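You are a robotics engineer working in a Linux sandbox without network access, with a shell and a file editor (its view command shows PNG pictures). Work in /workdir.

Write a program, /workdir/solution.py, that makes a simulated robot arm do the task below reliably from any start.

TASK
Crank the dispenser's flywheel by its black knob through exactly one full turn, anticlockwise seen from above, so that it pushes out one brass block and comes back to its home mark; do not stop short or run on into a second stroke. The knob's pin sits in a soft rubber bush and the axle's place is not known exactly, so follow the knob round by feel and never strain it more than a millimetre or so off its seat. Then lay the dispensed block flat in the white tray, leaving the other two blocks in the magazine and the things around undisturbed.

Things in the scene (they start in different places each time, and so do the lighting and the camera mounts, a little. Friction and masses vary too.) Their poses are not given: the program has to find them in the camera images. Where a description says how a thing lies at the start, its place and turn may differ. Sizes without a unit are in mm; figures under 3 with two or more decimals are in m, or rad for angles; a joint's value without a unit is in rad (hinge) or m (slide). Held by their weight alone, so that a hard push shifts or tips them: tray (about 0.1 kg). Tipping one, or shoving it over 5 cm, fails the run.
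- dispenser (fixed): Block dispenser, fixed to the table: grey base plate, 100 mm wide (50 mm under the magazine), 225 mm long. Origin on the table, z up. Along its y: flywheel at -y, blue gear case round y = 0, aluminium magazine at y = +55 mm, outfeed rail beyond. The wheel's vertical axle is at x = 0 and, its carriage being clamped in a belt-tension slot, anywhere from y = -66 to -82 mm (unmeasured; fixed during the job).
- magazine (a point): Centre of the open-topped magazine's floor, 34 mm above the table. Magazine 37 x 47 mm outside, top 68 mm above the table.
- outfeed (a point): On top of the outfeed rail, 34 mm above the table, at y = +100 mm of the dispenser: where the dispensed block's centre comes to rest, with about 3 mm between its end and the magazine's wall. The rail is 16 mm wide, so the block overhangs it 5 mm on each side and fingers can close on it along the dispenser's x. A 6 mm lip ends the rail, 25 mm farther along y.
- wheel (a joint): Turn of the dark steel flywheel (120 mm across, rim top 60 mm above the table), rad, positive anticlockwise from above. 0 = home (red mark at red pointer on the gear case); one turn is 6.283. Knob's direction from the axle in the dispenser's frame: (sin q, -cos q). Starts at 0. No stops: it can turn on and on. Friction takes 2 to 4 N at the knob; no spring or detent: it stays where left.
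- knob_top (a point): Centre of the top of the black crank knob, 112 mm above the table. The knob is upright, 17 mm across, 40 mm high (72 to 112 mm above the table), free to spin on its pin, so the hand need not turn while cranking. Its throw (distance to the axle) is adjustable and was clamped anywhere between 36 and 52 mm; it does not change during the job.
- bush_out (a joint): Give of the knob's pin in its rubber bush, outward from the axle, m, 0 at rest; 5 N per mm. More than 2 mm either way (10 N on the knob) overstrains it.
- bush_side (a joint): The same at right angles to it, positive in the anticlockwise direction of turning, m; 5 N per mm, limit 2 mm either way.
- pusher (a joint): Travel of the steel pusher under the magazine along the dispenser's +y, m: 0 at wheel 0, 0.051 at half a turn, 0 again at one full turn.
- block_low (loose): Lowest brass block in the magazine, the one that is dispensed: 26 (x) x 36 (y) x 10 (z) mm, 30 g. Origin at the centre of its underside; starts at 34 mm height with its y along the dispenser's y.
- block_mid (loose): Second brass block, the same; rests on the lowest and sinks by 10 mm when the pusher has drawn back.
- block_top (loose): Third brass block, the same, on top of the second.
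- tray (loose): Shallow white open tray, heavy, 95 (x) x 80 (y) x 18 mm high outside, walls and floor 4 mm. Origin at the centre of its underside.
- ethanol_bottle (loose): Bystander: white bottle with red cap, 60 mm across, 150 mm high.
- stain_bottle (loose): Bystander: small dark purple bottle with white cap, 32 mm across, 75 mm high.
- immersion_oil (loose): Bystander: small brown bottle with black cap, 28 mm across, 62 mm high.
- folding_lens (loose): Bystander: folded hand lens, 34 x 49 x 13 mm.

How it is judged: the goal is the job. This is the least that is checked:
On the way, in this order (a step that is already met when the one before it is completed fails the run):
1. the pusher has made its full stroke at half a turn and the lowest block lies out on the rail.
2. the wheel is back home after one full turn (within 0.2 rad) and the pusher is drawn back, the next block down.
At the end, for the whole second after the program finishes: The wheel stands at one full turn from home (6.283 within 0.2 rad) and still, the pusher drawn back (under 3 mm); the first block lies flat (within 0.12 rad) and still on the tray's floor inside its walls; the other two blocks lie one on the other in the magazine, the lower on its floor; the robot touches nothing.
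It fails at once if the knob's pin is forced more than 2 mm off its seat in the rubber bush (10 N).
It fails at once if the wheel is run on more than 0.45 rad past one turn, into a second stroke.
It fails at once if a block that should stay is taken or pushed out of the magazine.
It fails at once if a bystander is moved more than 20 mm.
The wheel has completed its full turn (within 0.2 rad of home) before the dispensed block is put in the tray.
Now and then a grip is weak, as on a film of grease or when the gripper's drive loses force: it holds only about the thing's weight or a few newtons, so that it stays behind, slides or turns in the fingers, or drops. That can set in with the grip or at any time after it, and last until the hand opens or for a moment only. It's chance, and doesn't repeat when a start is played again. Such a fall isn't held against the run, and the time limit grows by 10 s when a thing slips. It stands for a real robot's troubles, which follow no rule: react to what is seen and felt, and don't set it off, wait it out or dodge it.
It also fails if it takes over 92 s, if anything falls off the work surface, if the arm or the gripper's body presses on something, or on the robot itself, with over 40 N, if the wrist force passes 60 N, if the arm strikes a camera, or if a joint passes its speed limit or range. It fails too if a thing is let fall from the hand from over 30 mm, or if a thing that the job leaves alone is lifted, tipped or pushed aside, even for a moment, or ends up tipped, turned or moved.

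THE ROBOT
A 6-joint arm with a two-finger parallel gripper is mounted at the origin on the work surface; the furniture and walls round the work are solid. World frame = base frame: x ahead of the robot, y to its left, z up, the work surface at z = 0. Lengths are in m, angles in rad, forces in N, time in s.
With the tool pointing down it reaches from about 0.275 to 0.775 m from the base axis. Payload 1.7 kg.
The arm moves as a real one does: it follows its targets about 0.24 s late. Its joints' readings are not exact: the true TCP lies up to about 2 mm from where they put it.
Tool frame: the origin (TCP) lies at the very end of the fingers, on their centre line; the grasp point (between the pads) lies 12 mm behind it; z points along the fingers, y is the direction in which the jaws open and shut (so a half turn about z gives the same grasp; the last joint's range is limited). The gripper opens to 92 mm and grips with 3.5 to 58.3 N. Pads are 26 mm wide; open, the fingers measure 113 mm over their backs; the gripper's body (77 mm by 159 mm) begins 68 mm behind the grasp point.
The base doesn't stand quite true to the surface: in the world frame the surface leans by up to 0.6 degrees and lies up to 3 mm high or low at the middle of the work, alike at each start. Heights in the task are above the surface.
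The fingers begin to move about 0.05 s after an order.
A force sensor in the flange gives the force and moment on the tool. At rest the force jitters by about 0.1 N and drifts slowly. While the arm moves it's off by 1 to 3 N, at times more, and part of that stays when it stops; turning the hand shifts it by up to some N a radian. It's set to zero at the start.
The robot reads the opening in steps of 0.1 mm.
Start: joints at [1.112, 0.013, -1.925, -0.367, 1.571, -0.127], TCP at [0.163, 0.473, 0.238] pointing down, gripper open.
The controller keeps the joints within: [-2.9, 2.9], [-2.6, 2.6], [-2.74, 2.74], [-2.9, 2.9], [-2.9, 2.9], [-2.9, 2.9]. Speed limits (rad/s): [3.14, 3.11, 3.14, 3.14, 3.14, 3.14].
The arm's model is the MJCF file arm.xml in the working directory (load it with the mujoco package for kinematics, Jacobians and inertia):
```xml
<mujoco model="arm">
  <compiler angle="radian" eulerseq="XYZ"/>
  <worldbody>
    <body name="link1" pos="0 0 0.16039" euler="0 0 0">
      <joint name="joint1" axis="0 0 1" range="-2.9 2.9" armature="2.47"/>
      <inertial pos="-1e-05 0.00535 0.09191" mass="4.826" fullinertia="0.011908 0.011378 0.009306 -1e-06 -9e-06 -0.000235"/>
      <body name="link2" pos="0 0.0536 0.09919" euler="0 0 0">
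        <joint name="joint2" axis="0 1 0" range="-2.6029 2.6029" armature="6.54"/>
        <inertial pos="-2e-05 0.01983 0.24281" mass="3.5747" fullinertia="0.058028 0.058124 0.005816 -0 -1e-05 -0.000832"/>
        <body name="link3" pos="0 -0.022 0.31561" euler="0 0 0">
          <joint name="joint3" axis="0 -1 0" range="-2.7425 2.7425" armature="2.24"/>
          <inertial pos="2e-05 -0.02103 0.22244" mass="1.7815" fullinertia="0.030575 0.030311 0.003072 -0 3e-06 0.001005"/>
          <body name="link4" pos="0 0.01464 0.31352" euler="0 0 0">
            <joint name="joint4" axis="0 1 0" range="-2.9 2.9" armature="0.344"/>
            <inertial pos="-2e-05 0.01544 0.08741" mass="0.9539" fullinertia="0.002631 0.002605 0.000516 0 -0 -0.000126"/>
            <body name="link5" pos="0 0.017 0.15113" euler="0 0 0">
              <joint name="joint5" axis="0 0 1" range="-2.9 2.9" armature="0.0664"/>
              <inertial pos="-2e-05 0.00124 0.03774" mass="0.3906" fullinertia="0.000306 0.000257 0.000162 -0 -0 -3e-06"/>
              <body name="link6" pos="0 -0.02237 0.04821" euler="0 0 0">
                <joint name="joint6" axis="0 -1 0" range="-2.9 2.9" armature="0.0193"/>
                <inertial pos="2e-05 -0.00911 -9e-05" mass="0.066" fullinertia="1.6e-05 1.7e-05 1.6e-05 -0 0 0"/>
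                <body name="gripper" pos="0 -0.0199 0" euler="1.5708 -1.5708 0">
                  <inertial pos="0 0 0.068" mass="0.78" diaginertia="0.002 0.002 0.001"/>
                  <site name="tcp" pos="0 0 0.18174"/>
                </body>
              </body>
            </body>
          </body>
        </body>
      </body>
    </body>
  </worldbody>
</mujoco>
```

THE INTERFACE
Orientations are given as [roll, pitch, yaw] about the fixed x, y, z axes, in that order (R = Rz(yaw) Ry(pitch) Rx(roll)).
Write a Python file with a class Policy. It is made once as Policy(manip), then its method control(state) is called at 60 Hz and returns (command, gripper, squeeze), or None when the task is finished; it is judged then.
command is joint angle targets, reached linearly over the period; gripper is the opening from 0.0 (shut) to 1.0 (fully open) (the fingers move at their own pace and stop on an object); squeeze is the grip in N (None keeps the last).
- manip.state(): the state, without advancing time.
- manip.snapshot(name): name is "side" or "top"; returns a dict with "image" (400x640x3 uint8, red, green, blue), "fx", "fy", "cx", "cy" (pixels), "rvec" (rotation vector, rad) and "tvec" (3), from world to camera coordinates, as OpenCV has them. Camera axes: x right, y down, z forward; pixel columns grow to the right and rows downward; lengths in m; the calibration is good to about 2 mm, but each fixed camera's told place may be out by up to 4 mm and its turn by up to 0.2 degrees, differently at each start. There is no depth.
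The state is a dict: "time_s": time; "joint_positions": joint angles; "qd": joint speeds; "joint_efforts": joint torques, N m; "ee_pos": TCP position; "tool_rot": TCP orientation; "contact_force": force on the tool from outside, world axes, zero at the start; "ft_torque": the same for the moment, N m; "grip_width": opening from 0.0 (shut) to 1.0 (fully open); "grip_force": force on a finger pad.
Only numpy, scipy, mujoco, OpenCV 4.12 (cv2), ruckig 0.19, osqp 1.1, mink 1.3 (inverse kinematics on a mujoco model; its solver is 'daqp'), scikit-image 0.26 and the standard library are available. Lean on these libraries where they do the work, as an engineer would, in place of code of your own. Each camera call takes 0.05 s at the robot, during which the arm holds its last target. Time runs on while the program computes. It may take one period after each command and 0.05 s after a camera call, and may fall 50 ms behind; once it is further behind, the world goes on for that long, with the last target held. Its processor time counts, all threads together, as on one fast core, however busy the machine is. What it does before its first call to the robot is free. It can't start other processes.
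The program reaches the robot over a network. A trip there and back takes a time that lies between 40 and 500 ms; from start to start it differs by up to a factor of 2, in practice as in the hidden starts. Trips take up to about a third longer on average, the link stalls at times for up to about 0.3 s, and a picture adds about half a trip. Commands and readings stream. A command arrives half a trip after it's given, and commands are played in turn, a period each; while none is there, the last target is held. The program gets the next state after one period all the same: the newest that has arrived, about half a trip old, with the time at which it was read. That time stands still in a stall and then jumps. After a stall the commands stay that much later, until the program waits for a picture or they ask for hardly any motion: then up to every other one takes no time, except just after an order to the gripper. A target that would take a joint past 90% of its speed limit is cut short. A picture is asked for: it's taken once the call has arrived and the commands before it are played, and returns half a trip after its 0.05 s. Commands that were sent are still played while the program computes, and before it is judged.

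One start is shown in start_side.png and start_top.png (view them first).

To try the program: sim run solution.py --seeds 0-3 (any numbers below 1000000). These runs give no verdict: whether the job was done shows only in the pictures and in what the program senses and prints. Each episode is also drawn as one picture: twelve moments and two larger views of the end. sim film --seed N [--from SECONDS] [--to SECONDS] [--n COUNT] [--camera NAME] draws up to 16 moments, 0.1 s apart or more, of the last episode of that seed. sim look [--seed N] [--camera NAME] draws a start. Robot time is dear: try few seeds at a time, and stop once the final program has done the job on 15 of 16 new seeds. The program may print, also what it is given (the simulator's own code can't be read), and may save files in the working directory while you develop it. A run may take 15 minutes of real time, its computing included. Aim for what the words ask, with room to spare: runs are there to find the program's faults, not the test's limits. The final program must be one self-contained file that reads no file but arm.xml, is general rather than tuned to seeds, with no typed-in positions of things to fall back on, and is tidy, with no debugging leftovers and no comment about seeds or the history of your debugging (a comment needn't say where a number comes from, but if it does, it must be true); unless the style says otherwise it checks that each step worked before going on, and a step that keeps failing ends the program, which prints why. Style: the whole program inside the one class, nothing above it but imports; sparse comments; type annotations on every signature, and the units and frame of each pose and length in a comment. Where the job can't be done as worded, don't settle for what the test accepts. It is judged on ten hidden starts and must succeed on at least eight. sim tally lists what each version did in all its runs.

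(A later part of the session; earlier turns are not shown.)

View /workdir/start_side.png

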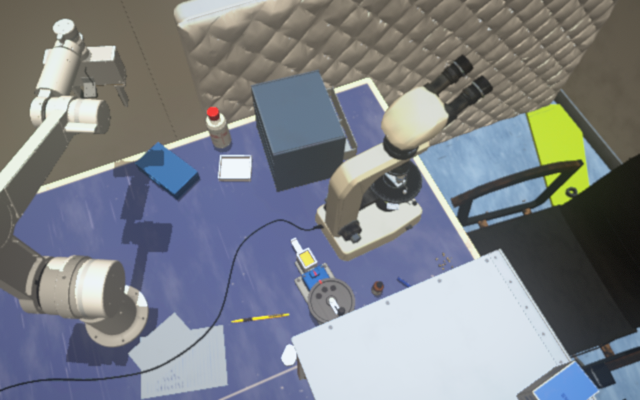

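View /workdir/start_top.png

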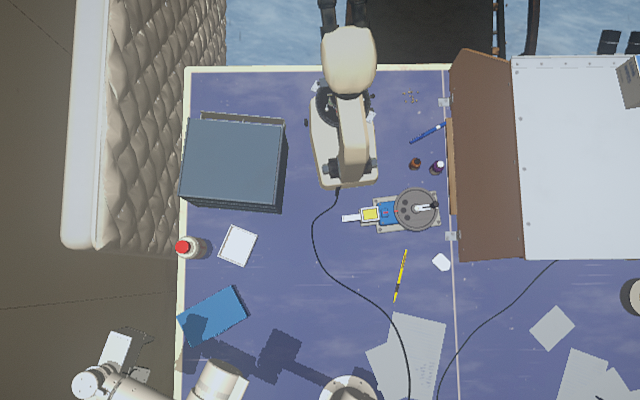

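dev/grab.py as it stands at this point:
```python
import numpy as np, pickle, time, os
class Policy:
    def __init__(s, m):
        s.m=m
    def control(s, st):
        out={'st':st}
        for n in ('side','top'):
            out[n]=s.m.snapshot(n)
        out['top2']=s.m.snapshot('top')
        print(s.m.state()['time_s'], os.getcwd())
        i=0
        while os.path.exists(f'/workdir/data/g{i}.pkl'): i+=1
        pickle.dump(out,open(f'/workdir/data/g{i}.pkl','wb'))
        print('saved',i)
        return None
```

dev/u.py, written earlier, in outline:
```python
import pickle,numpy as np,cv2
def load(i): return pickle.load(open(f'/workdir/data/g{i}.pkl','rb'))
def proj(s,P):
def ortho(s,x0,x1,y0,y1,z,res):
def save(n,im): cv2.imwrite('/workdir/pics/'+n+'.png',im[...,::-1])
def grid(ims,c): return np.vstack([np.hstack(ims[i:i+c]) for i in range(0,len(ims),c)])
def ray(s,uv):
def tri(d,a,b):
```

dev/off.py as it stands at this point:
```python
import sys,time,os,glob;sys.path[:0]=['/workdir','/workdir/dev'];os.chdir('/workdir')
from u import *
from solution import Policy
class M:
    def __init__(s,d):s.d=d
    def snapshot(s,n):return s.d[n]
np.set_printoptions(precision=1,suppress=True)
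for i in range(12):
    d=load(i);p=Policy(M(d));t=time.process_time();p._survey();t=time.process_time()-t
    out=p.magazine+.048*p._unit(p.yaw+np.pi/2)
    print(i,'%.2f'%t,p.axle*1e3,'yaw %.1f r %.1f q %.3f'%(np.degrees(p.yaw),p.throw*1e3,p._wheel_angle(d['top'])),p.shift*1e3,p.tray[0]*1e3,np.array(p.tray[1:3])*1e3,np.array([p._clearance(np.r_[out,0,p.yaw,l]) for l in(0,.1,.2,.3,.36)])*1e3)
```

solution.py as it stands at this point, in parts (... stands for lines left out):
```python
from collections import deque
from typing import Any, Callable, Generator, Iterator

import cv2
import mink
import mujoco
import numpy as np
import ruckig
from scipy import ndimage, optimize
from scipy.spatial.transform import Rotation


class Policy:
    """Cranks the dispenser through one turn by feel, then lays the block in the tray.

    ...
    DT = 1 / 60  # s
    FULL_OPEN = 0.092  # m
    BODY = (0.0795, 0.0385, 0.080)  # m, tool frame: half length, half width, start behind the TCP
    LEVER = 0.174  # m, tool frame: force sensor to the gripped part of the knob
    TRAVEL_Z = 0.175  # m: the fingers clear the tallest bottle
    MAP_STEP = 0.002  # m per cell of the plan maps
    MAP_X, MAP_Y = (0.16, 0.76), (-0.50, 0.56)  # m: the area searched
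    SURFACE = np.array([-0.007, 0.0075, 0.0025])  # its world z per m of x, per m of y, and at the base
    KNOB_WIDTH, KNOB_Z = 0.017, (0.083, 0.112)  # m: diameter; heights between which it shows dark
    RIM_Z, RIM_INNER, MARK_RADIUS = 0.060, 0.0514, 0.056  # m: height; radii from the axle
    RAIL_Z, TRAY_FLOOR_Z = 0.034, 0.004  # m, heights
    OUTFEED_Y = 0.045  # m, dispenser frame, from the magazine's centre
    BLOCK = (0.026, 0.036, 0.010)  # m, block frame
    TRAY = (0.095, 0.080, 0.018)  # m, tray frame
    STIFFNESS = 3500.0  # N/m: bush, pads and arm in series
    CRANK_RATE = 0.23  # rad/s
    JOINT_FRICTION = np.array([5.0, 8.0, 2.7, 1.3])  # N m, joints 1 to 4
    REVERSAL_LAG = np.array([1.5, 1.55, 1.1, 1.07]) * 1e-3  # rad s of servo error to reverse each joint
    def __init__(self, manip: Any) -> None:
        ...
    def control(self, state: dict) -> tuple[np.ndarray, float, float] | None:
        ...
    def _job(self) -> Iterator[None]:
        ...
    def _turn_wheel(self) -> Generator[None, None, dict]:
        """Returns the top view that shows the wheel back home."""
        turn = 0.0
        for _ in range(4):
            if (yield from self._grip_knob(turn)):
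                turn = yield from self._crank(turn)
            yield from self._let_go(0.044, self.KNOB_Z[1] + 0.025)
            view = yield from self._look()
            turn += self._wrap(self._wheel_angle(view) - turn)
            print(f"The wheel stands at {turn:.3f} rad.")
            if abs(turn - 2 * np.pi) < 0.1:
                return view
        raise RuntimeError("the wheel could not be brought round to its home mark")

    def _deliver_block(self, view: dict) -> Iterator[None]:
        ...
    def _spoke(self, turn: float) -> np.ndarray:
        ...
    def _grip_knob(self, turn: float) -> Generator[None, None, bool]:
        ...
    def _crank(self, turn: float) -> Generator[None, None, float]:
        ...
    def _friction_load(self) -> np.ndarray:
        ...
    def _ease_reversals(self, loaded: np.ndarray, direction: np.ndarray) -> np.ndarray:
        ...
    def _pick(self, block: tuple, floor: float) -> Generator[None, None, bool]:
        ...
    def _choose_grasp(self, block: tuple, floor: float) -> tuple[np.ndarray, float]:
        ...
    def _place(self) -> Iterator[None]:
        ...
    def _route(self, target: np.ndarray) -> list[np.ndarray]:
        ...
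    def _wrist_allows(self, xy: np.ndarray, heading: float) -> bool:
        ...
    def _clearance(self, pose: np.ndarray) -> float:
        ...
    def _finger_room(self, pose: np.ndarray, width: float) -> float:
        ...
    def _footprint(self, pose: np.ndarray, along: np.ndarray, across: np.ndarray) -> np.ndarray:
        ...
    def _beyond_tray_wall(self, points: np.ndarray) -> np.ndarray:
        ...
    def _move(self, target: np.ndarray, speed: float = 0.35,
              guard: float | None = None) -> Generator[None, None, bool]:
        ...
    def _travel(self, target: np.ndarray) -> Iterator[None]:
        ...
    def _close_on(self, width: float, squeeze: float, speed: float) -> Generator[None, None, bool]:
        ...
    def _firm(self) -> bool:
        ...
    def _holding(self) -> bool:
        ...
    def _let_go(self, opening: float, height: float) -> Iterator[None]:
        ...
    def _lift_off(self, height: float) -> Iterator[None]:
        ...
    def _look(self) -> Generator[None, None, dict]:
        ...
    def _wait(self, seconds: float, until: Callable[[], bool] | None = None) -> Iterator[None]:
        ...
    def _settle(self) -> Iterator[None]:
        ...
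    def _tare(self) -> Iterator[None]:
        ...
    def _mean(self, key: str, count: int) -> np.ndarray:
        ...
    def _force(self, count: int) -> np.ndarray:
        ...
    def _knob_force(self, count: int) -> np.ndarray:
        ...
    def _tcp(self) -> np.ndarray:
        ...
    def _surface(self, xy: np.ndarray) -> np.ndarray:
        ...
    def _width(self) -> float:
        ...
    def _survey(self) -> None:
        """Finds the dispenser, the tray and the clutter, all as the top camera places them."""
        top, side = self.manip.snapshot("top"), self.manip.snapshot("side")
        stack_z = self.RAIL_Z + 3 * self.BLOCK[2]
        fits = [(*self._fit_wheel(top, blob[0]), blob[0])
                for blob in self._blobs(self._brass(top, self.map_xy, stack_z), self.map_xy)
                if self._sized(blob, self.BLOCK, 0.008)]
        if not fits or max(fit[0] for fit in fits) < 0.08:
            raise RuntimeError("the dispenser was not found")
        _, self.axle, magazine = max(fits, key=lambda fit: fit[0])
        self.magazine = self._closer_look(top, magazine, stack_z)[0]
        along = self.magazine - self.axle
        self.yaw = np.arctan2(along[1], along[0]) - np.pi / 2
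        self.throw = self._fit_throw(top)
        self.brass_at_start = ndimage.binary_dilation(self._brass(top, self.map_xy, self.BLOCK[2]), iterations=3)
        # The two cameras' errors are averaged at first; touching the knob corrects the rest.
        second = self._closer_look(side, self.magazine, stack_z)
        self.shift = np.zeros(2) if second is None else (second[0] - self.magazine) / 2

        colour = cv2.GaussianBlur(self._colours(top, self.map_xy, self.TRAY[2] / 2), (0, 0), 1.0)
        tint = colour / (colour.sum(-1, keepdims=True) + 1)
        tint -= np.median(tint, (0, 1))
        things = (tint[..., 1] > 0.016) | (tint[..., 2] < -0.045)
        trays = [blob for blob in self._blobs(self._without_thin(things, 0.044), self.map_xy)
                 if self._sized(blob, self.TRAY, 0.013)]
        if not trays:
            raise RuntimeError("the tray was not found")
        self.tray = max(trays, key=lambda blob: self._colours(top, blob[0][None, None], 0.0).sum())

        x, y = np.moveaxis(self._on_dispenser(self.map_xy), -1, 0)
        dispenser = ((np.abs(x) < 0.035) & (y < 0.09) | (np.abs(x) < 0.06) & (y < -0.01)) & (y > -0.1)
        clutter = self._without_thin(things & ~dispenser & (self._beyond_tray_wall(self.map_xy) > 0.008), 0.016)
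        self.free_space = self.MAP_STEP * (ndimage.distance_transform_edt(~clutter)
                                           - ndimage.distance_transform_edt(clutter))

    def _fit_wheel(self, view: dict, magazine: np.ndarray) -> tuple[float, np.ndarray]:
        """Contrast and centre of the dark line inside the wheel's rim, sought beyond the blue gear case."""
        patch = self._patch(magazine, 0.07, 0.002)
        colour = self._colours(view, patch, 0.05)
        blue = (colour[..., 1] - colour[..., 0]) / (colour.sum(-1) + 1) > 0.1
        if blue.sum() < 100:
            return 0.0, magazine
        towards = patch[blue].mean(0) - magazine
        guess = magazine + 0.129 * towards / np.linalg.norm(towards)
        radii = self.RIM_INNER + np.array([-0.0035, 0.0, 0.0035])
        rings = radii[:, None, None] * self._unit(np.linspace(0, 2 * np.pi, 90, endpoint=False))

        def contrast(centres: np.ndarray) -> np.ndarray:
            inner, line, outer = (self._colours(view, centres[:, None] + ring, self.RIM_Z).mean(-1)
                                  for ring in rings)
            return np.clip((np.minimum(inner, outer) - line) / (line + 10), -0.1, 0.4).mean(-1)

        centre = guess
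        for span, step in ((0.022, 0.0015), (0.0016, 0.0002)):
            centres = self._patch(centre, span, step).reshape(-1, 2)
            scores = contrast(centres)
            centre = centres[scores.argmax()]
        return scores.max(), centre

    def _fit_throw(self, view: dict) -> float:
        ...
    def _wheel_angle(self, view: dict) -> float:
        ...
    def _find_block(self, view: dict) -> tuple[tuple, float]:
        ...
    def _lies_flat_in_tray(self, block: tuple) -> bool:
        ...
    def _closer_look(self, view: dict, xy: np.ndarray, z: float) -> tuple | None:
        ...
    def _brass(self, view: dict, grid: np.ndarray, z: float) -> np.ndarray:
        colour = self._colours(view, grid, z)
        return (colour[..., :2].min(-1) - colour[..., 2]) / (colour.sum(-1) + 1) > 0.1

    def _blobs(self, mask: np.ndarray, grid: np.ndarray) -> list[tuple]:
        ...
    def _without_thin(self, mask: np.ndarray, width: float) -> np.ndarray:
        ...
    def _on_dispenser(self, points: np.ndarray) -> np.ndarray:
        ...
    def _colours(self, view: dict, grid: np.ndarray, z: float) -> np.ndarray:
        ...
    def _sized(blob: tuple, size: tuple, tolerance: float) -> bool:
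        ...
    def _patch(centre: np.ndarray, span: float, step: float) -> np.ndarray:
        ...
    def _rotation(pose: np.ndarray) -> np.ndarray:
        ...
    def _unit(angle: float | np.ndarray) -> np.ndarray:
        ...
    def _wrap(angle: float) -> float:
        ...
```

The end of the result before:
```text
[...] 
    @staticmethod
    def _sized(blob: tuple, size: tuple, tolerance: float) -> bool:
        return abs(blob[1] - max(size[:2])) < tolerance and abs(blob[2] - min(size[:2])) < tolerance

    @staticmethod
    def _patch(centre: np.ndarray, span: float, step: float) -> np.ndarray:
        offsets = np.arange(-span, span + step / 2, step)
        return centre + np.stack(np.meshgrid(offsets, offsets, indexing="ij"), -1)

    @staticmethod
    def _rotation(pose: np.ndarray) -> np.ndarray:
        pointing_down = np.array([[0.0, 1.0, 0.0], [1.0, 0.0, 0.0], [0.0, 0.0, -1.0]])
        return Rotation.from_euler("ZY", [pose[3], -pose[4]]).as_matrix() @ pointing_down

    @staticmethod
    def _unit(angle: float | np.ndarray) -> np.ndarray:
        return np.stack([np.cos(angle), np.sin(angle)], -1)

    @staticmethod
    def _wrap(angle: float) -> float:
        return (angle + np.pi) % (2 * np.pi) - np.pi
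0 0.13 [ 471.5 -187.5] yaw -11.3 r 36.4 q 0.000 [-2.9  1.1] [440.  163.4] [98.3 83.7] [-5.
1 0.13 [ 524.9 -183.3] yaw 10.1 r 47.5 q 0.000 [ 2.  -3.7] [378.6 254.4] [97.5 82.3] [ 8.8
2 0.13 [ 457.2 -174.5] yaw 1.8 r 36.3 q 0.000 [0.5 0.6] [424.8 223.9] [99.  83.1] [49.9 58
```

```bash
cd /workdir; sed -i 's/import ndimage, optimize/import ndimage/; s/abs(turn - 2 \* np.pi) < 0.1:/abs(turn - 2 * np.pi) < 0.06:/' solution.py
cat > dev/grab.py <<'E'
import pickle, os
class Policy:
    def __init__(s, m): s.m=m
    def control(s, st):
        pickle.dump({n:s.m.snapshot(n) for n in ('side','top')},open('/workdir/data/h_%s.pkl'%os.urandom(3).hex(),'wb'))
E
sim run dev/grab.py --seeds 100-139 | tail -1
cat > dev/off2.py <<'E'
import sys,time,os,glob;sys.path[:0]=['/workdir','/workdir/dev'];os.chdir('/workdir')
from u import *
from solution import Policy
class M:
    def __init__(s,d):s.d=d
    def snapshot(s,n):return s.d[n]
np.set_printoptions(precision=1,suppress=True,linewidth=200);ims=[]
for f in sorted(glob.glob('data/h_*'))+['data/g%d.pkl'%i for i in range(12)]:
    d=pickle.load(open(f,'rb'));p=Policy(M(d));top=d['top']
    try:p._survey()
    except RuntimeError as e: print(f,e);continue
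    out=p.magazine+.045*p._unit(p.yaw+np.pi/2);g,w=p._choose_grasp((out,.036,.026,p.yaw),p.RAIL_Z)
    p.pose=g+[*p.shift,.016,0,0];p.held_width=w;R=[];r=p._route
    p._route=lambda t:(R.append(r(t)),R[0])[1];p.state={}
    try: next(p._place())
    except Exception: pass
    W=R[0];path=np.vstack([np.linspace(a,b,20) for a,b in zip(W,W[1:])])
    c=p._colours(top,p._patch(p.magazine,.008,.002),.064).mean((0,1));b=p._colours(top,p._patch(p.magazine-.04*p._unit(p.yaw+np.pi/2)+.02*p._unit(p.yaw),.003,.002),.05).mean((0,1))
    k=p.axle+p.throw*p._spoke(0)
    print(f[5:13],'r %.1f q %.2f knob_y %.3f ring %.2f brass %.2f blue %.2f'%(p.throw*1e3,p._wheel_angle(top),k[1]+p.shift[1],p._fit_wheel(top,p.magazine)[0],(c[:2].min()-c[2])/c.sum(),(b[1]-b[0])/b.sum()),p.shift*1e3,np.array(p.tray[1:3])*1e3,'lean %.2f cl %.0f | z %.2f h %.2f path %.0f end %.0f room %.0f'%(g[4],p._clearance(g)*1e3,W[1][2],W[-1][3],min(map(p._clearance,path))*1e3,p._clearance(W[-1])*1e3,p._finger_room(W[-1],w)*1e3))
    im=np.clip(p._colours(top,p._patch(k,.025,.0003),.112)*1.6,0,255).astype(np.uint8);cv2.circle(im,(83,83),28,(0,255,0));ims.append(im)
while len(ims)%9: ims.append(ims[0]*0)
save('a',grid(ims,9))
E
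python dev/off2.py
```

View /workdir/pics/a.png

```text
40 run
h_0850a4 r 41.6 q 0.00 knob_y -0.195 ring 0.27 brass 0.25 blue 0.20 [-0.4  0.1] [97.3 83.5] lean 0.00 cl 50 | z 0.05 h -0.14 path 19 end 19 room 14
h_0b977a r 39.7 q 0.00 knob_y -0.192 ring 0.28 brass 0.22 blue 0.19 [1.8 0.1] [97.7 81.5] lean 0.00 cl 33 | z 0.05 h -0.09 path 12 end 12 room 11
h_0c05b2 r 45.6 q -0.01 knob_y -0.185 ring 0.32 brass 0.22 blue 0.18 [-0.5  1.2] [98.6 82.4] lean 0.20 cl 3 | z 0.05 h 0.06 path 3 end 34 room 12
h_0c1aa7 r 52.5 q -0.01 knob_y -0.258 ring 0.28 brass 0.22 blue 0.17 [ 0.7 -0.9] [96.5 81.3] lean 0.12 cl 2 | z 0.05 h 0.06 path 2 end 48 room 14
h_10db44 r 40.6 q 0.00 knob_y -0.245 ring 0.28 brass 0.26 blue 0.18 [-0.2 -0.2] [98.  82.2] lean 0.08 cl 2 | z 0.05 h 0.31 path 2 end 29 room 14
h_1de700 r 51.7 q -0.01 knob_y -0.218 ring 0.22 brass 0.23 blue 0.17 [ 1.  -1.3] [98.1 83.9] lean 0.00 cl 12 | z 0.05 h -0.09 path 12 end 15 room 13
h_1f4742 r 51.7 q 0.00 knob_y -0.211 ring 0.27 brass 0.23 blue 0.14 [-0.3  1.9] [96.9 81.7] lean 0.20 cl 2 | z 0.05 h 0.36 path 2 end 31 room 14
h_1f8371 r 51.4 q 0.00 knob_y -0.207 ring 0.33 brass 0.24 blue 0.18 [-5.7  1.1] [97.7 83.5] lean 0.00 cl 4 | z 0.05 h -0.19 path 4 end 39 room 14
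h_33c922 r 46.2 q -0.01 knob_y -0.261 ring 0.16 brass 0.20 blue 0.16 [1.7 3. ] [98. 82.] lean 0.00 cl 19 | z 0.05 h 0.01 path 19 end 66 room 14
h_3bc302 r 36.7 q -0.01 knob_y -0.188 ring 0.17 brass 0.24 blue 0.18 [1.3 0.3] [98.3 84.9] lean 0.00 cl 5 | z 0.05 h -0.09 path 4 end 6 room 12
h_3c0599 r 42.7 q 0.00 knob_y -0.211 ring 0.29 brass 0.25 blue 0.18 [-2.2  0.4] [99.3 84.7] lean 0.00 cl 20 | z 0.17 h 0.11 path -32 end 9 room 12
h_41d025 r 50.0 q 0.01 knob_y -0.227 ring 0.17 brass 0.25 blue 0.17 [2.5 0.8] [99.4 84.3] lean 0.00 cl 51 | z 0.05 h -0.14 path 25 end 25 room 10
h_45eb0f r 49.4 q 0.00 knob_y -0.205 ring 0.21 brass 0.24 blue 0.19 [ 3.5 -1.8] [98.5 83.7] lean 0.00 cl 3 | z 0.05 h 1.01 path 3 end 25 room 4
h_51b14d r 47.7 q -0.01 knob_y -0.235 ring 0.28 brass 0.21 blue 0.16 [ 1.5 -0.9] [95.9 81.9] lean 0.00 cl 36 | z 0.05 h -0.09 path 15 end 15 room 12
h_52eefa r 48.4 q -0.01 knob_y -0.194 ring 0.24 brass 0.26 blue 0.18 [-4.4  3.6] [98.8 83.1] lean 0.00 cl 47 | z 0.05 h 1.01 path 24 end 26 room 7
h_5508a0 r 36.7 q 0.00 knob_y -0.211 ring 0.27 brass 0.21 blue 0.17 [-0.2 -1.5] [98.4 83.2] lean 0.00 cl 66 | z 0.05 h -0.14 path 22 end 25 room 9
h_55f935 r 48.7 q -0.01 knob_y -0.233 ring 0.30 brass 0.25 blue 0.19 [ 1.9 -1.4] [96.2 82.4] lean 0.00 cl 14 | z 0.05 h 0.16 path 12 end 25 room 12
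h_5f5075 r 50.5 q 0.00 knob_y -0.223 ring 0.24 brass 0.20 blue 0.15 [-2.9 -5.2] [99.  83.4] lean 0.00 cl 62 | z 0.05 h -0.09 path 30 end 40 room 12
h_6721b7 r 40.4 q -0.01 knob_y -0.249 ring 0.24 brass 0.23 blue 0.18 [0.2 3.9] [95.7 82.6] lean 0.00 cl 12 | z 0.05 h 1.21 path 12 end 26 room 5
h_6d0840 r 39.8 q 0.00 knob_y -0.244 ring 0.21 brass 0.23 blue 0.19 [-0.  -2.5] [98.  84.7] lean 0.16 cl 3 | z 0.05 h 0.36 path 3 end 22 room 8
h_6e4c00 r 44.4 q 0.00 knob_y -0.166 ring 0.19 brass 0.25 blue 0.15 [1.4 3.9] [97.7 83.2] lean 0.00 cl 47 | z 0.05 h 1.16 path 23 end 25 room 5
h_731e8a r 46.0 q 0.00 knob_y -0.263 ring 0.29 brass 0.25 blue 0.18 [ 0.2 -1.4] [97.1 82.1] lean 0.08 cl 1 | z 0.05 h 0.31 path 1 end 33 room 14
h_7b580b r 44.6 q -0.01 knob_y -0.230 ring 0.30 brass 0.23 blue 0.19 [3. 3.] [95.7 81.4] lean 0.00 cl 26 | z 0.05 h 0.06 path 26 end 33 room 12
h_8788d5 r 44.3 q -0.01 knob_y -0.247 ring 0.32 brass 0.23 blue 0.18 [1.7 4.5] [98.2 83.3] lean 0.00 cl 10 | z 0.05 h 0.56 path 10 end 25 room 13
h_8d7e84 r 50.2 q -0.01 knob_y -0.252 ring 0.22 brass 0.24 blue 0.18 [ 1.7 -0.2] [98.2 83.8] lean 0.08 cl 1 | z 0.05 h -0.09 path 1 end 23 room 12
h_9cdeac r 49.5 q 0.00 knob_y -0.222 ring 0.32 brass 0.20 blue 0.17 [-2.3 -1.2] [96.7 83.1] lean 0.00 cl 52 | z 0.05 h 0.41 path 13 end 15 room 7
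h_a16cfe r 40.7 q 0.00 knob_y -0.215 ring 0.28 brass 0.24 blue 0.18 [-0.9  1.7] [97.4 81.8] lean 0.00 cl 9 | z 0.05 h 0.06 path 9 end 25 room 13
data/h_a79915.pkl the tray was not found
h_b2a220 r 41.5 q 0.00 knob_y -0.232 ring 0.21 brass 0.20 blue 0.13 [-1.9  2.8] [97.5 82.3] lean 0.00 cl 20 | z 0.05 h -0.04 path 18 end 31 room 12
h_b40cf0 r 45.4 q 0.00 knob_y -0.245 ring 0.22 brass 0.21 blue 0.14 [ 3.3 -1.7] [96.3 82.9] lean 0.12 cl -1 | z 0.05 h -0.19 path -1 end 30 room 14
h_b4c419 r 36.3 q -0.01 knob_y -0.181 ring 0.29 brass 0.23 blue 0.16 [-0.7  0.5] [98. 82.] lean 0.00 cl 12 | z 0.05 h 0.01 path 12 end 57 room 14
h_c4a3cd r 51.8 q 0.00 knob_y -0.250 ring 0.26 brass 0.24 blue 0.18 [ 3.7 -1.8] [98.1 83.2] lean 0.00 cl -1 | z 0.05 h 0.06 path -1 end 31 room 14
h_c665ad r 37.9 q 0.00 knob_y -0.188 ring 0.28 brass 0.24 blue 0.19 [ 0.1 -3.8] [98.1 84.3] lean 0.00 cl 43 | z 0.05 h -0.29 path 12 end 26 room 14
h_cc2284 r 49.8 q 0.00 knob_y -0.226 ring 0.21 brass 0.24 blue 0.16 [-2.4 -3. ] [98.  84.7] lean 0.00 cl 4 | z 0.05 h 1.06 path 4 end 18 room 5
h_ce7dd2 r 37.6 q 0.00 knob_y -0.207 ring 0.25 brass 0.24 blue 0.19 [2.4 2.7] [97.2 84.3] lean 0.04 cl -2 | z 0.05 h -0.09 path -2 end 16 room 14
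h_d9217d r 36.8 q -0.01 knob_y -0.219 ring 0.31 brass 0.23 blue 0.19 [-0.4 -3.4] [98.5 84.3] lean 0.00 cl 23 | z 0.17 h -1.59 path -7 end 17 room 6
h_e32aef r 38.4 q -0.01 knob_y -0.247 ring 0.31 brass 0.22 blue 0.19 [-1.6  1.8] [97.4 81.8] lean 0.00 cl -1 | z 0.05 h -0.04 path -1 end 15 room 12
h_e42d08 r 44.9 q 0.00 knob_y -0.197 ring 0.28 brass 0.24 blue 0.17 [0.2 0.1] [99.3 83.2] lean 0.20 cl -0 | z 0.17 h -1.24 path -13 end 26 room 6
h_fcd8ec r 39.3 q 0.00 knob_y -0.235 ring 0.28 brass 0.23 blue 0.18 [-3.  -0.7] [97.3 83.5] lean 0.00 cl 21 | z 0.05 h 0.11 path 17 end 30 room 12
h_fcf679 r 46.6 q 0.00 knob_y -0.257 ring 0.29 brass 0.25 blue 0.18 [-1.2 -5.5] [97.7 83.8] lean 0.16 cl -1 | z 0.05 h -0.89 path -1 end 27 room 7
g0.pkl r 36.4 q 0.00 knob_y -0.222 ring 0.25 brass 0.23 blue 0.17 [-2.9  1.1] [98.3 83.7] lean 0.08 cl 3 | z 0.05 h -0.64 path 2 end 25 room 7
g1.pkl r 47.5 q 0.00 knob_y -0.234 ring 0.28 brass 0.25 blue 0.17 [ 2.  -3.7] [97.5 82.3] lean 0.00 cl 9 | z 0.05 h 0.46 path 9 end 41 room 14
g2.pkl r 36.3 q 0.00 knob_y -0.210 ring 0.28 brass 0.23 blue 0.17 [0.5 0.6] [99.  83.1] lean 0.00 cl 50 | z 0.05 h 1.01 path 22 end 25 room 9
g3.pkl r 47.0 q 0.00 knob_y -0.233 ring 0.30 brass 0.25 blue 0.19 [ 1.6 -1.2] [94. 80.] lean 0.20 cl 2 | z 0.05 h -0.09 path 2 end 12 room 13
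g4.pkl r 42.1 q 0.00 knob_y -0.198 ring 0.24 brass 0.24 blue 0.17 [0.1 2.3] [97.7 84.8] lean 0.00 cl 54 | z 0.05 h -1.24 path 19 end 27 room 4
g5.pkl r 45.3 q -0.01 knob_y -0.243 ring 0.30 brass 0.24 blue 0.17 [0.1 0.5] [94.4 79.7] lean 0.00 cl 3 | z 0.05 h 0.16 path 3 end 53 room 14
g6.pkl r 45.9 q 0.00 knob_y -0.261 ring 0.28 brass 0.20 blue 0.14 [1.1 2.2] [97.4 82.3] lean 0.00 cl 5 | z 0.05 h 0.86 path 5 end 26 room 9
g7.pkl r 39.0 q 0.00 knob_y -0.239 ring 0.31 brass 0.23 blue 0.19 [-1.8  0.7] [96.6 81.4] lean 0.04 cl 2 | z 0.05 h -0.09 path 2 end 22 room 12
g8.pkl r 50.8 q 0.00 knob_y -0.219 ring 0.30 brass 0.27 blue 0.18 [ 0.6 -2.2] [82.3 69.8] lean 0.04 cl 0 | z 0.05 h -0.14 path 0 end 23 room 12
g9.pkl r 39.7 q -0.01 knob_y -0.236 ring 0.25 brass 0.24 blue 0.16 [-0.8  1.9] [96. 82.] lean 0.36 cl 4 | z 0.05 h -1.09 path 4 end 27 room 4
g10.pkl r 40.7 q 0.00 knob_y -0.226 ring 0.29 brass 0.24 blue 0.18 [-4.3  1.1] [98.6 81.8] lean 0.00 cl 4 | z 0.05 h 0.36 path 4 end 28 room 14
g11.pkl r 51.4 q 0.00 knob_y -0.249 ring 0.25 brass 0.25 blue 0.17 [4.1 1.3] [98.8 84.6] lean 0.00 cl 39 | z 0.05 h 0.41 path 16 end 27 room 9
numpy/_core/fromnumeric.py:3860: RuntimeWarning: Mean of empty slice.
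  return _methods._mean(a, axis=axis, dtype=dtype,
numpy/_core/_methods.py:144: RuntimeWarning: invalid value encountered in scalar divide
  ret = ret.dtype.type(ret / rcount)
```

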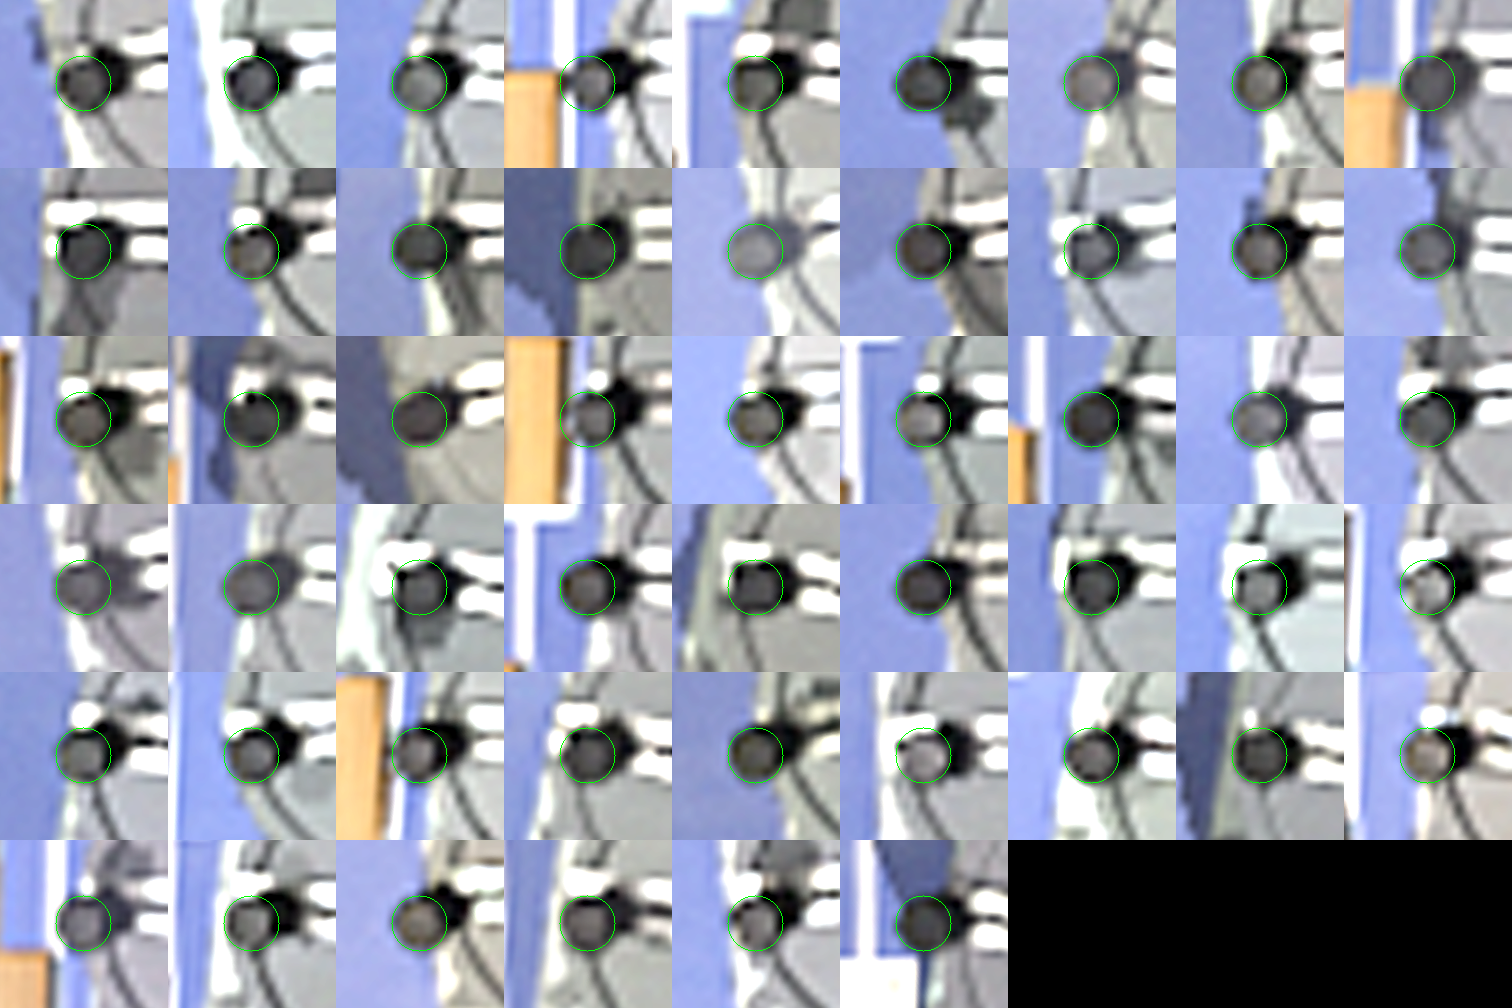

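```bash
cd /workdir; python - <<'E'
s=open('solution.py').read()
def rep(a,b):
    global s
    assert s.count(a)==1,(a,s.count(a)); s=s.replace(a,b)
rep('''        tint = colour / (colour.sum(-1, keepdims=True) + 1)
''','''        brightness = colour.sum(-1)
        tint = colour / (brightness[..., None] + 1)
''')
rep("things = (tint[..., 1] > 0.016) | (tint[..., 2] < -0.045)","things = (tint[..., 1] > 0.016) | (tint[..., 2] < -0.045) | (brightness > 1.5 * np.median(brightness))")
rep("(colour.sum(-1) + 1) > 0.1\n        if blue","(colour.sum(-1) + 1) > 0.08\n        if blue")
open('solution.py','w').write(s)
s=open('dev/off2.py').read()
i=s.index("    im=np.clip");s=s[:i]+'''    if W[1][2]>.1 or 'a79915' in f or 'g8' in f or '3bc302' in f:
        im=p._colours(top,p.map_xy,.009);im[p.free_space<0]*=[1,.6,.6];im=im.astype(np.uint8).copy()
        for q in path[::4]:
            L=.0795*np.cos(q[4]);P=p._footprint(q,np.array([-L,L-.08*np.sin(q[4])]),np.array([-.0385,.0385]))[[0,1,3,2]]
            cv2.polylines(im,[((P-p.map_xy[0,0])/.002)[:,::-1].astype(np.int32)],True,(0,255,0))
        ims.append(im[::-1,::-1])
while len(ims)%3: ims.append(ims[0]*0)
save('a',grid(ims,3))
'''
open('dev/off2.py','w').write(s)
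E
python dev/off2.py 2>/dev/null | grep -oE "^.{9}|not found|\[ *[0-9]{2,3}\.[0-9 ] +[0-9]{2}\.[0-9]?\]|ring ...." | tr '\n' ' '
```

View /workdir/pics/a.png

```text
h_0850a4  ring 0.27 [97.3 83.5] h_0b977a  ring 0.28 [97.7 81.5] h_0c05b2  ring 0.32 [98.6 82.4] h_0c1aa7  ring 0.28 [96.5 81.3] h_10db44  ring 0.28 [98.  82.2] h_1de700  ring 0.22 [98.1 83.9] h_1f4742  ring 0.27 [96.9 81.7] h_1f8371  ring 0.33 [97.7 83.5] h_33c922  ring 0.16 h_3bc302  ring 0.17 [98.3 84.9] h_3c0599  ring 0.29 [99.3 84.7] h_41d025  ring 0.17 [99.4 84.3] h_45eb0f  ring 0.21 [98.5 83.7] h_51b14d  ring 0.28 [95.9 81.9] h_52eefa  ring 0.24 [98.8 83.1] h_5508a0  ring 0.27 [98.4 83.2] h_55f935  ring 0.30 [96.2 82.4] h_5f5075  ring 0.24 [99.  83.4] h_6721b7  ring 0.24 [96.3 82.2] h_6d0840  ring 0.21 [98.  84.7] h_6e4c00  ring 0.19 [97.7 83.5] h_731e8a  ring 0.29 [97.1 82.1] h_7b580b  ring 0.30 [95.9 81.3] h_8788d5  ring 0.32 [98.2 83.3] h_8d7e84  ring 0.22 [98.2 83.8] h_9cdeac  ring 0.32 [96.7 83.1] h_a16cfe  ring 0.28 [97.4 81.8] h_a79915  ring 0.25 h_b2a220  ring 0.21 [97.5 82.3] h_b40cf0  ring 0.22 [96.3 82.9] h_b4c419  ring 0.29 h_c4a3cd  ring 0.26 [98.1 83.2] h_c665ad  ring 0.28 [98.1 84.3] h_cc2284  ring 0.21 [98.  84.7] h_ce7dd2  ring 0.25 [97.2 84.3] h_d9217d  ring 0.31 [98.5 84.3] h_e32aef  ring 0.31 [97.4 81.8] h_e42d08  ring 0.28 [99.3 83.2] h_fcd8ec  ring 0.28 [97.3 83.5] h_fcf679  ring 0.29 [97.7 83.8] g0.pkl r  ring 0.25 [98.3 83.7] g1.pkl r  ring 0.28 [97.5 82.3] g2.pkl r  ring 0.28 [99.  83.1] g3.pkl r  ring 0.30 g4.pkl r  ring 0.24 [97.7 84.8] g5.pkl r  ring 0.30 [94.5 79.8] g6.pkl r  ring 0.28 [97.4 82.3] g7.pkl r  ring 0.31 [96.6 81.4] g8.pkl r  ring 0.30 [95.7 82.3] g9.pkl r  ring 0.25 g10.pkl r ring 0.29 [98.6 81.8] g11.pkl r ring 0.25 [98.8 84.6]
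```

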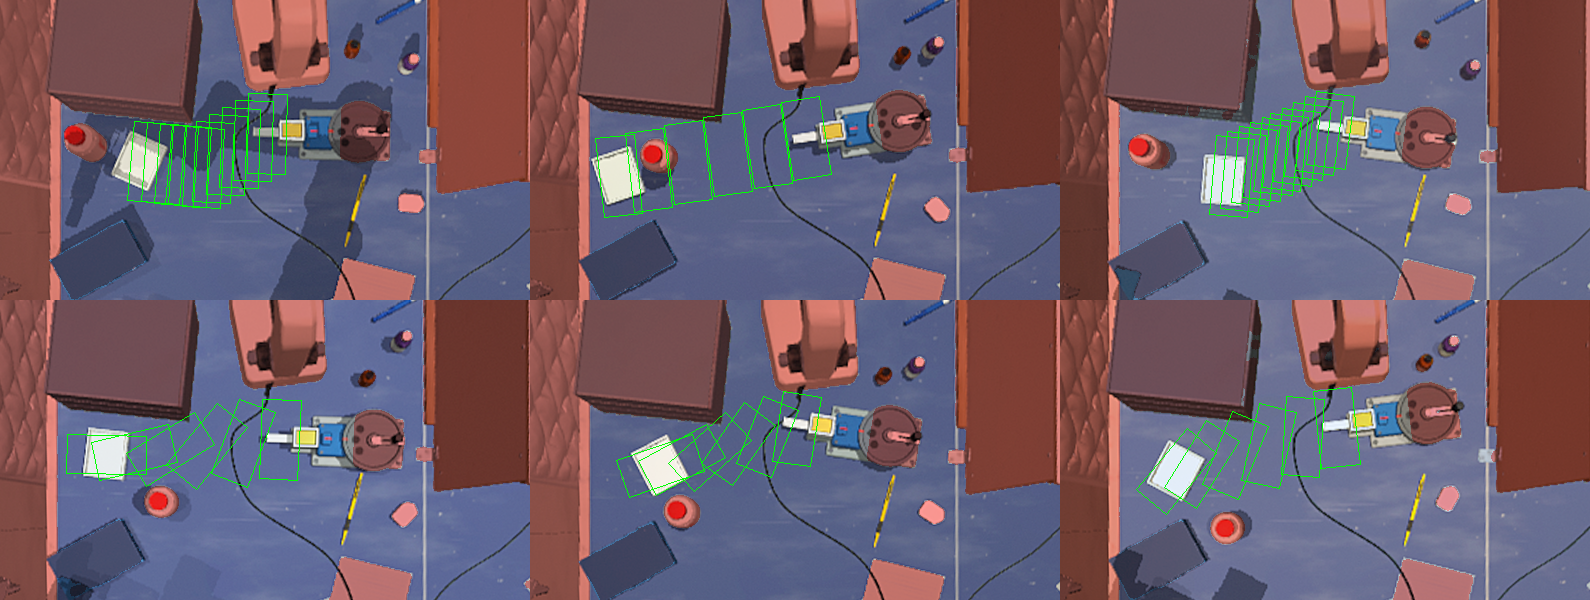

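```bash
cd /workdir; sim run solution.py --seeds 200-207 | grep -v drawn
```

```text
seed 200: ran (67.48 s, 0.08 s of it while the program computed)
  peaks (forces smoothed over 0.04 s; joint_speed as a share of its limit): {'wrist_N': 7.66, 'joint_speed': 0.4}
  printed:
    The knob was loaded with at most 4.1 N.
    The wheel stands at 6.274 rad.
    Done: the wheel is home after one turn and the block lies in the tray.
seed 201: ran (68.99 s, 0.07 s of it while the program computed)
  peaks (forces smoothed over 0.04 s; joint_speed as a share of its limit): {'wrist_N': 9.74, 'joint_speed': 0.4}
  printed:
    The knob was loaded with at most 3.0 N.
    The wheel stands at 6.274 rad.
    The grip is weak: taking a new hold.
    Done: the wheel is home after one turn and the block lies in the tray.
seed 202: ran (66.94 s, 0.08 s of it while the program computed)
  peaks (forces smoothed over 0.04 s; joint_speed as a share of its limit): {'wrist_N': 9.3, 'joint_speed': 0.4}
  printed:
    The knob was loaded with at most 3.7 N.
    The wheel stands at 6.274 rad.
    Done: the wheel is home after one turn and the block lies in the tray.
seed 203: ran (66.58 s, 0.07 s of it while the program computed)
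  peaks (forces smoothed over 0.04 s; joint_speed as a share of its limit): {'wrist_N': 6.25, 'joint_speed': 0.4}
  printed:
    The knob was loaded with at most 3.0 N.
    The wheel stands at 6.292 rad.
    Done: the wheel is home after one turn and the block lies in the tray.
seed 204: ran (65.8 s, 0.06 s of it while the program computed)
  peaks (forces smoothed over 0.04 s; joint_speed as a share of its limit): {'wrist_N': 8.29, 'joint_speed': 0.6}
  printed:
    The knob was loaded with at most 3.4 N.
    The wheel stands at 6.283 rad.
    Done: the wheel is home after one turn and the block lies in the tray.
seed 205: ran (66.25 s, 0.08 s of it while the program computed)
  peaks (forces smoothed over 0.04 s; joint_speed as a share of its limit): {'wrist_N': 9.05, 'joint_speed': 0.38}
  printed:
    The knob was loaded with at most 3.7 N.
    The wheel stands at 6.283 rad.
    Done: the wheel is home after one turn and the block lies in the tray.
seed 206: ran (66.07 s, 0.06 s of it while the program computed)
  peaks (forces smoothed over 0.04 s; joint_speed as a share of its limit): {'wrist_N': 7.19, 'joint_speed': 0.4}
  printed:
    The knob was loaded with at most 3.3 N.
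    The wheel stands at 6.292 rad.
    Done: the wheel is home after one turn and the block lies in the tray.
seed 207: ran (67.58 s, 0.07 s of it while the program computed)
  peaks (forces smoothed over 0.04 s; joint_speed as a share of its limit): {'wrist_N': 8.3, 'joint_speed': 0.4}
  printed:
    The knob was loaded with at most 3.5 N.
    The wheel stands at 6.283 rad.
    Done: the wheel is home after one turn and the block lies in the tray.
8 run
```

```bash
cd /workdir; sim run solution.py --seeds 208-215 | grep -v drawn; sim tally | tail -3; python - <<'E'
import cv2,glob,numpy as np,os
ims=[]
for s in range(200,216):
    f=max(glob.glob(f'pics/film_*_{s}.png'),key=os.path.getmtime);im=cv2.imread(f)[675+150:675+350,140:470]
    im=cv2.resize(im,None,fx=1.4,fy=1.4,interpolation=cv2.INTER_CUBIC);cv2.putText(im,str(s),(5,20),0,.6,(0,255,255),2);ims.append(im)
cv2.imwrite('pics/a.png',np.vstack([np.hstack(ims[i:i+4]) for i in range(0,16,4)]))
E
```

View /workdir/pics/a.png

```text
seed 208: ran (67.28 s, 0.08 s of it while the program computed)
  peaks (forces smoothed over 0.04 s; joint_speed as a share of its limit): {'wrist_N': 12.06, 'joint_speed': 0.39}
  printed:
    The knob was loaded with at most 3.9 N.
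    The wheel stands at 6.274 rad.
    Done: the wheel is home after one turn and the block lies in the tray.
seed 209: ran (66.3 s, 0.09 s of it while the program computed)
  peaks (forces smoothed over 0.04 s; joint_speed as a share of its limit): {'wrist_N': 10.23, 'joint_speed': 0.44}
  printed:
    The knob was loaded with at most 3.9 N.
    The wheel stands at 6.274 rad.
    Done: the wheel is home after one turn and the block lies in the tray.
seed 210: ran (68.36 s, 0.1 s of it while the program computed)
  peaks (forces smoothed over 0.04 s; joint_speed as a share of its limit): {'wrist_N': 8.63, 'joint_speed': 0.4}
  printed:
    The knob was loaded with at most 2.9 N.
    The wheel stands at 6.283 rad.
    Done: the wheel is home after one turn and the block lies in the tray.
seed 211: ran (68.47 s, 0.08 s of it while the program computed)
  peaks (forces smoothed over 0.04 s; joint_speed as a share of its limit): {'wrist_N': 9.34, 'joint_speed': 0.4}
  printed:
    The knob was loaded with at most 3.8 N.
    The wheel stands at 6.274 rad.
    Done: the wheel is home after one turn and the block lies in the tray.
seed 212: ran (66.17 s, 0.07 s of it while the program computed)
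  peaks (forces smoothed over 0.04 s; joint_speed as a share of its limit): {'wrist_N': 8.26, 'joint_speed': 0.39}
  printed:
    The knob was loaded with at most 3.5 N.
    The wheel stands at 6.274 rad.
    Done: the wheel is home after one turn and the block lies in the tray.
seed 213: ran (66.83 s, 0.07 s of it while the program computed)
  peaks (forces smoothed over 0.04 s; joint_speed as a share of its limit): {'wrist_N': 9.45, 'joint_speed': 0.4}
  printed:
    The knob was loaded with at most 3.4 N.
    The wheel stands at 6.274 rad.
    Done: the wheel is home after one turn and the block lies in the tray.
seed 214: ran (71.43 s, 0.08 s of it while the program computed)
  peaks (forces smoothed over 0.04 s; joint_speed as a share of its limit): {'wrist_N': 5.69, 'joint_speed': 0.4}
  printed:
    The knob was loaded with at most 3.3 N.
    The wheel stands at 6.283 rad.
    Done: the wheel is home after one turn and the block lies in the tray.
seed 215: ran (68.15 s, 0.08 s of it while the program computed)
  peaks (forces smoothed over 0.04 s; joint_speed as a share of its limit): {'wrist_N': 8.38, 'joint_speed': 0.39}
  printed:
    The knob was loaded with at most 3.1 N.
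    The wheel stands at 6.283 rad.
    Done: the wheel is home after one turn and the block lies in the tray.
8 run
version 8, dev/logged.py: 2 runs, on seeds 0-1; peak wrist force 6 N, highest fall 1 mm, largest shift of a thing to be left alone 0 mm
version 9, dev/grab.py: 40 runs, on seeds 100-139; peak wrist force 0 N, highest fall 0 mm, largest shift of a thing to be left alone 1 mm
version 10, solution.py as it stands: 16 runs, on seeds 200-215; peak wrist force 12 N, highest fall 1 mm, largest shift of a thing to be left alone 1 mm
```

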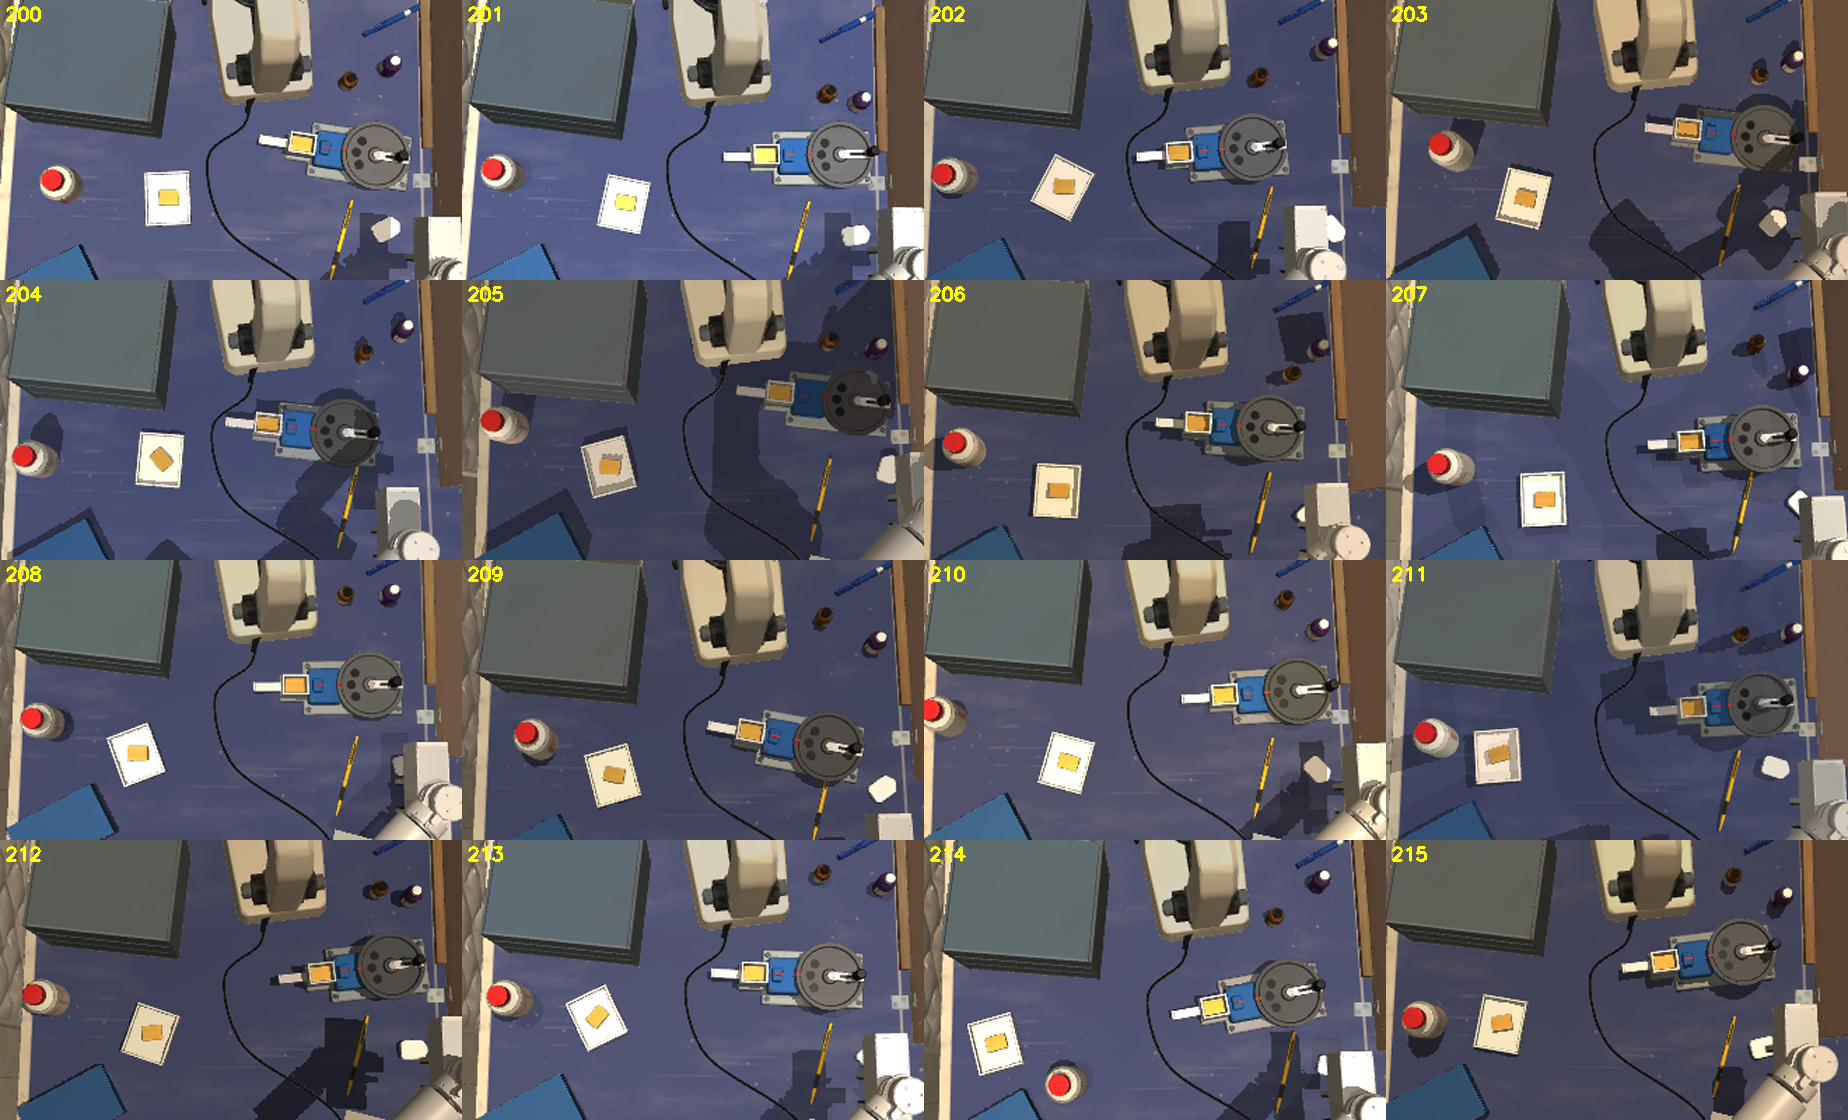

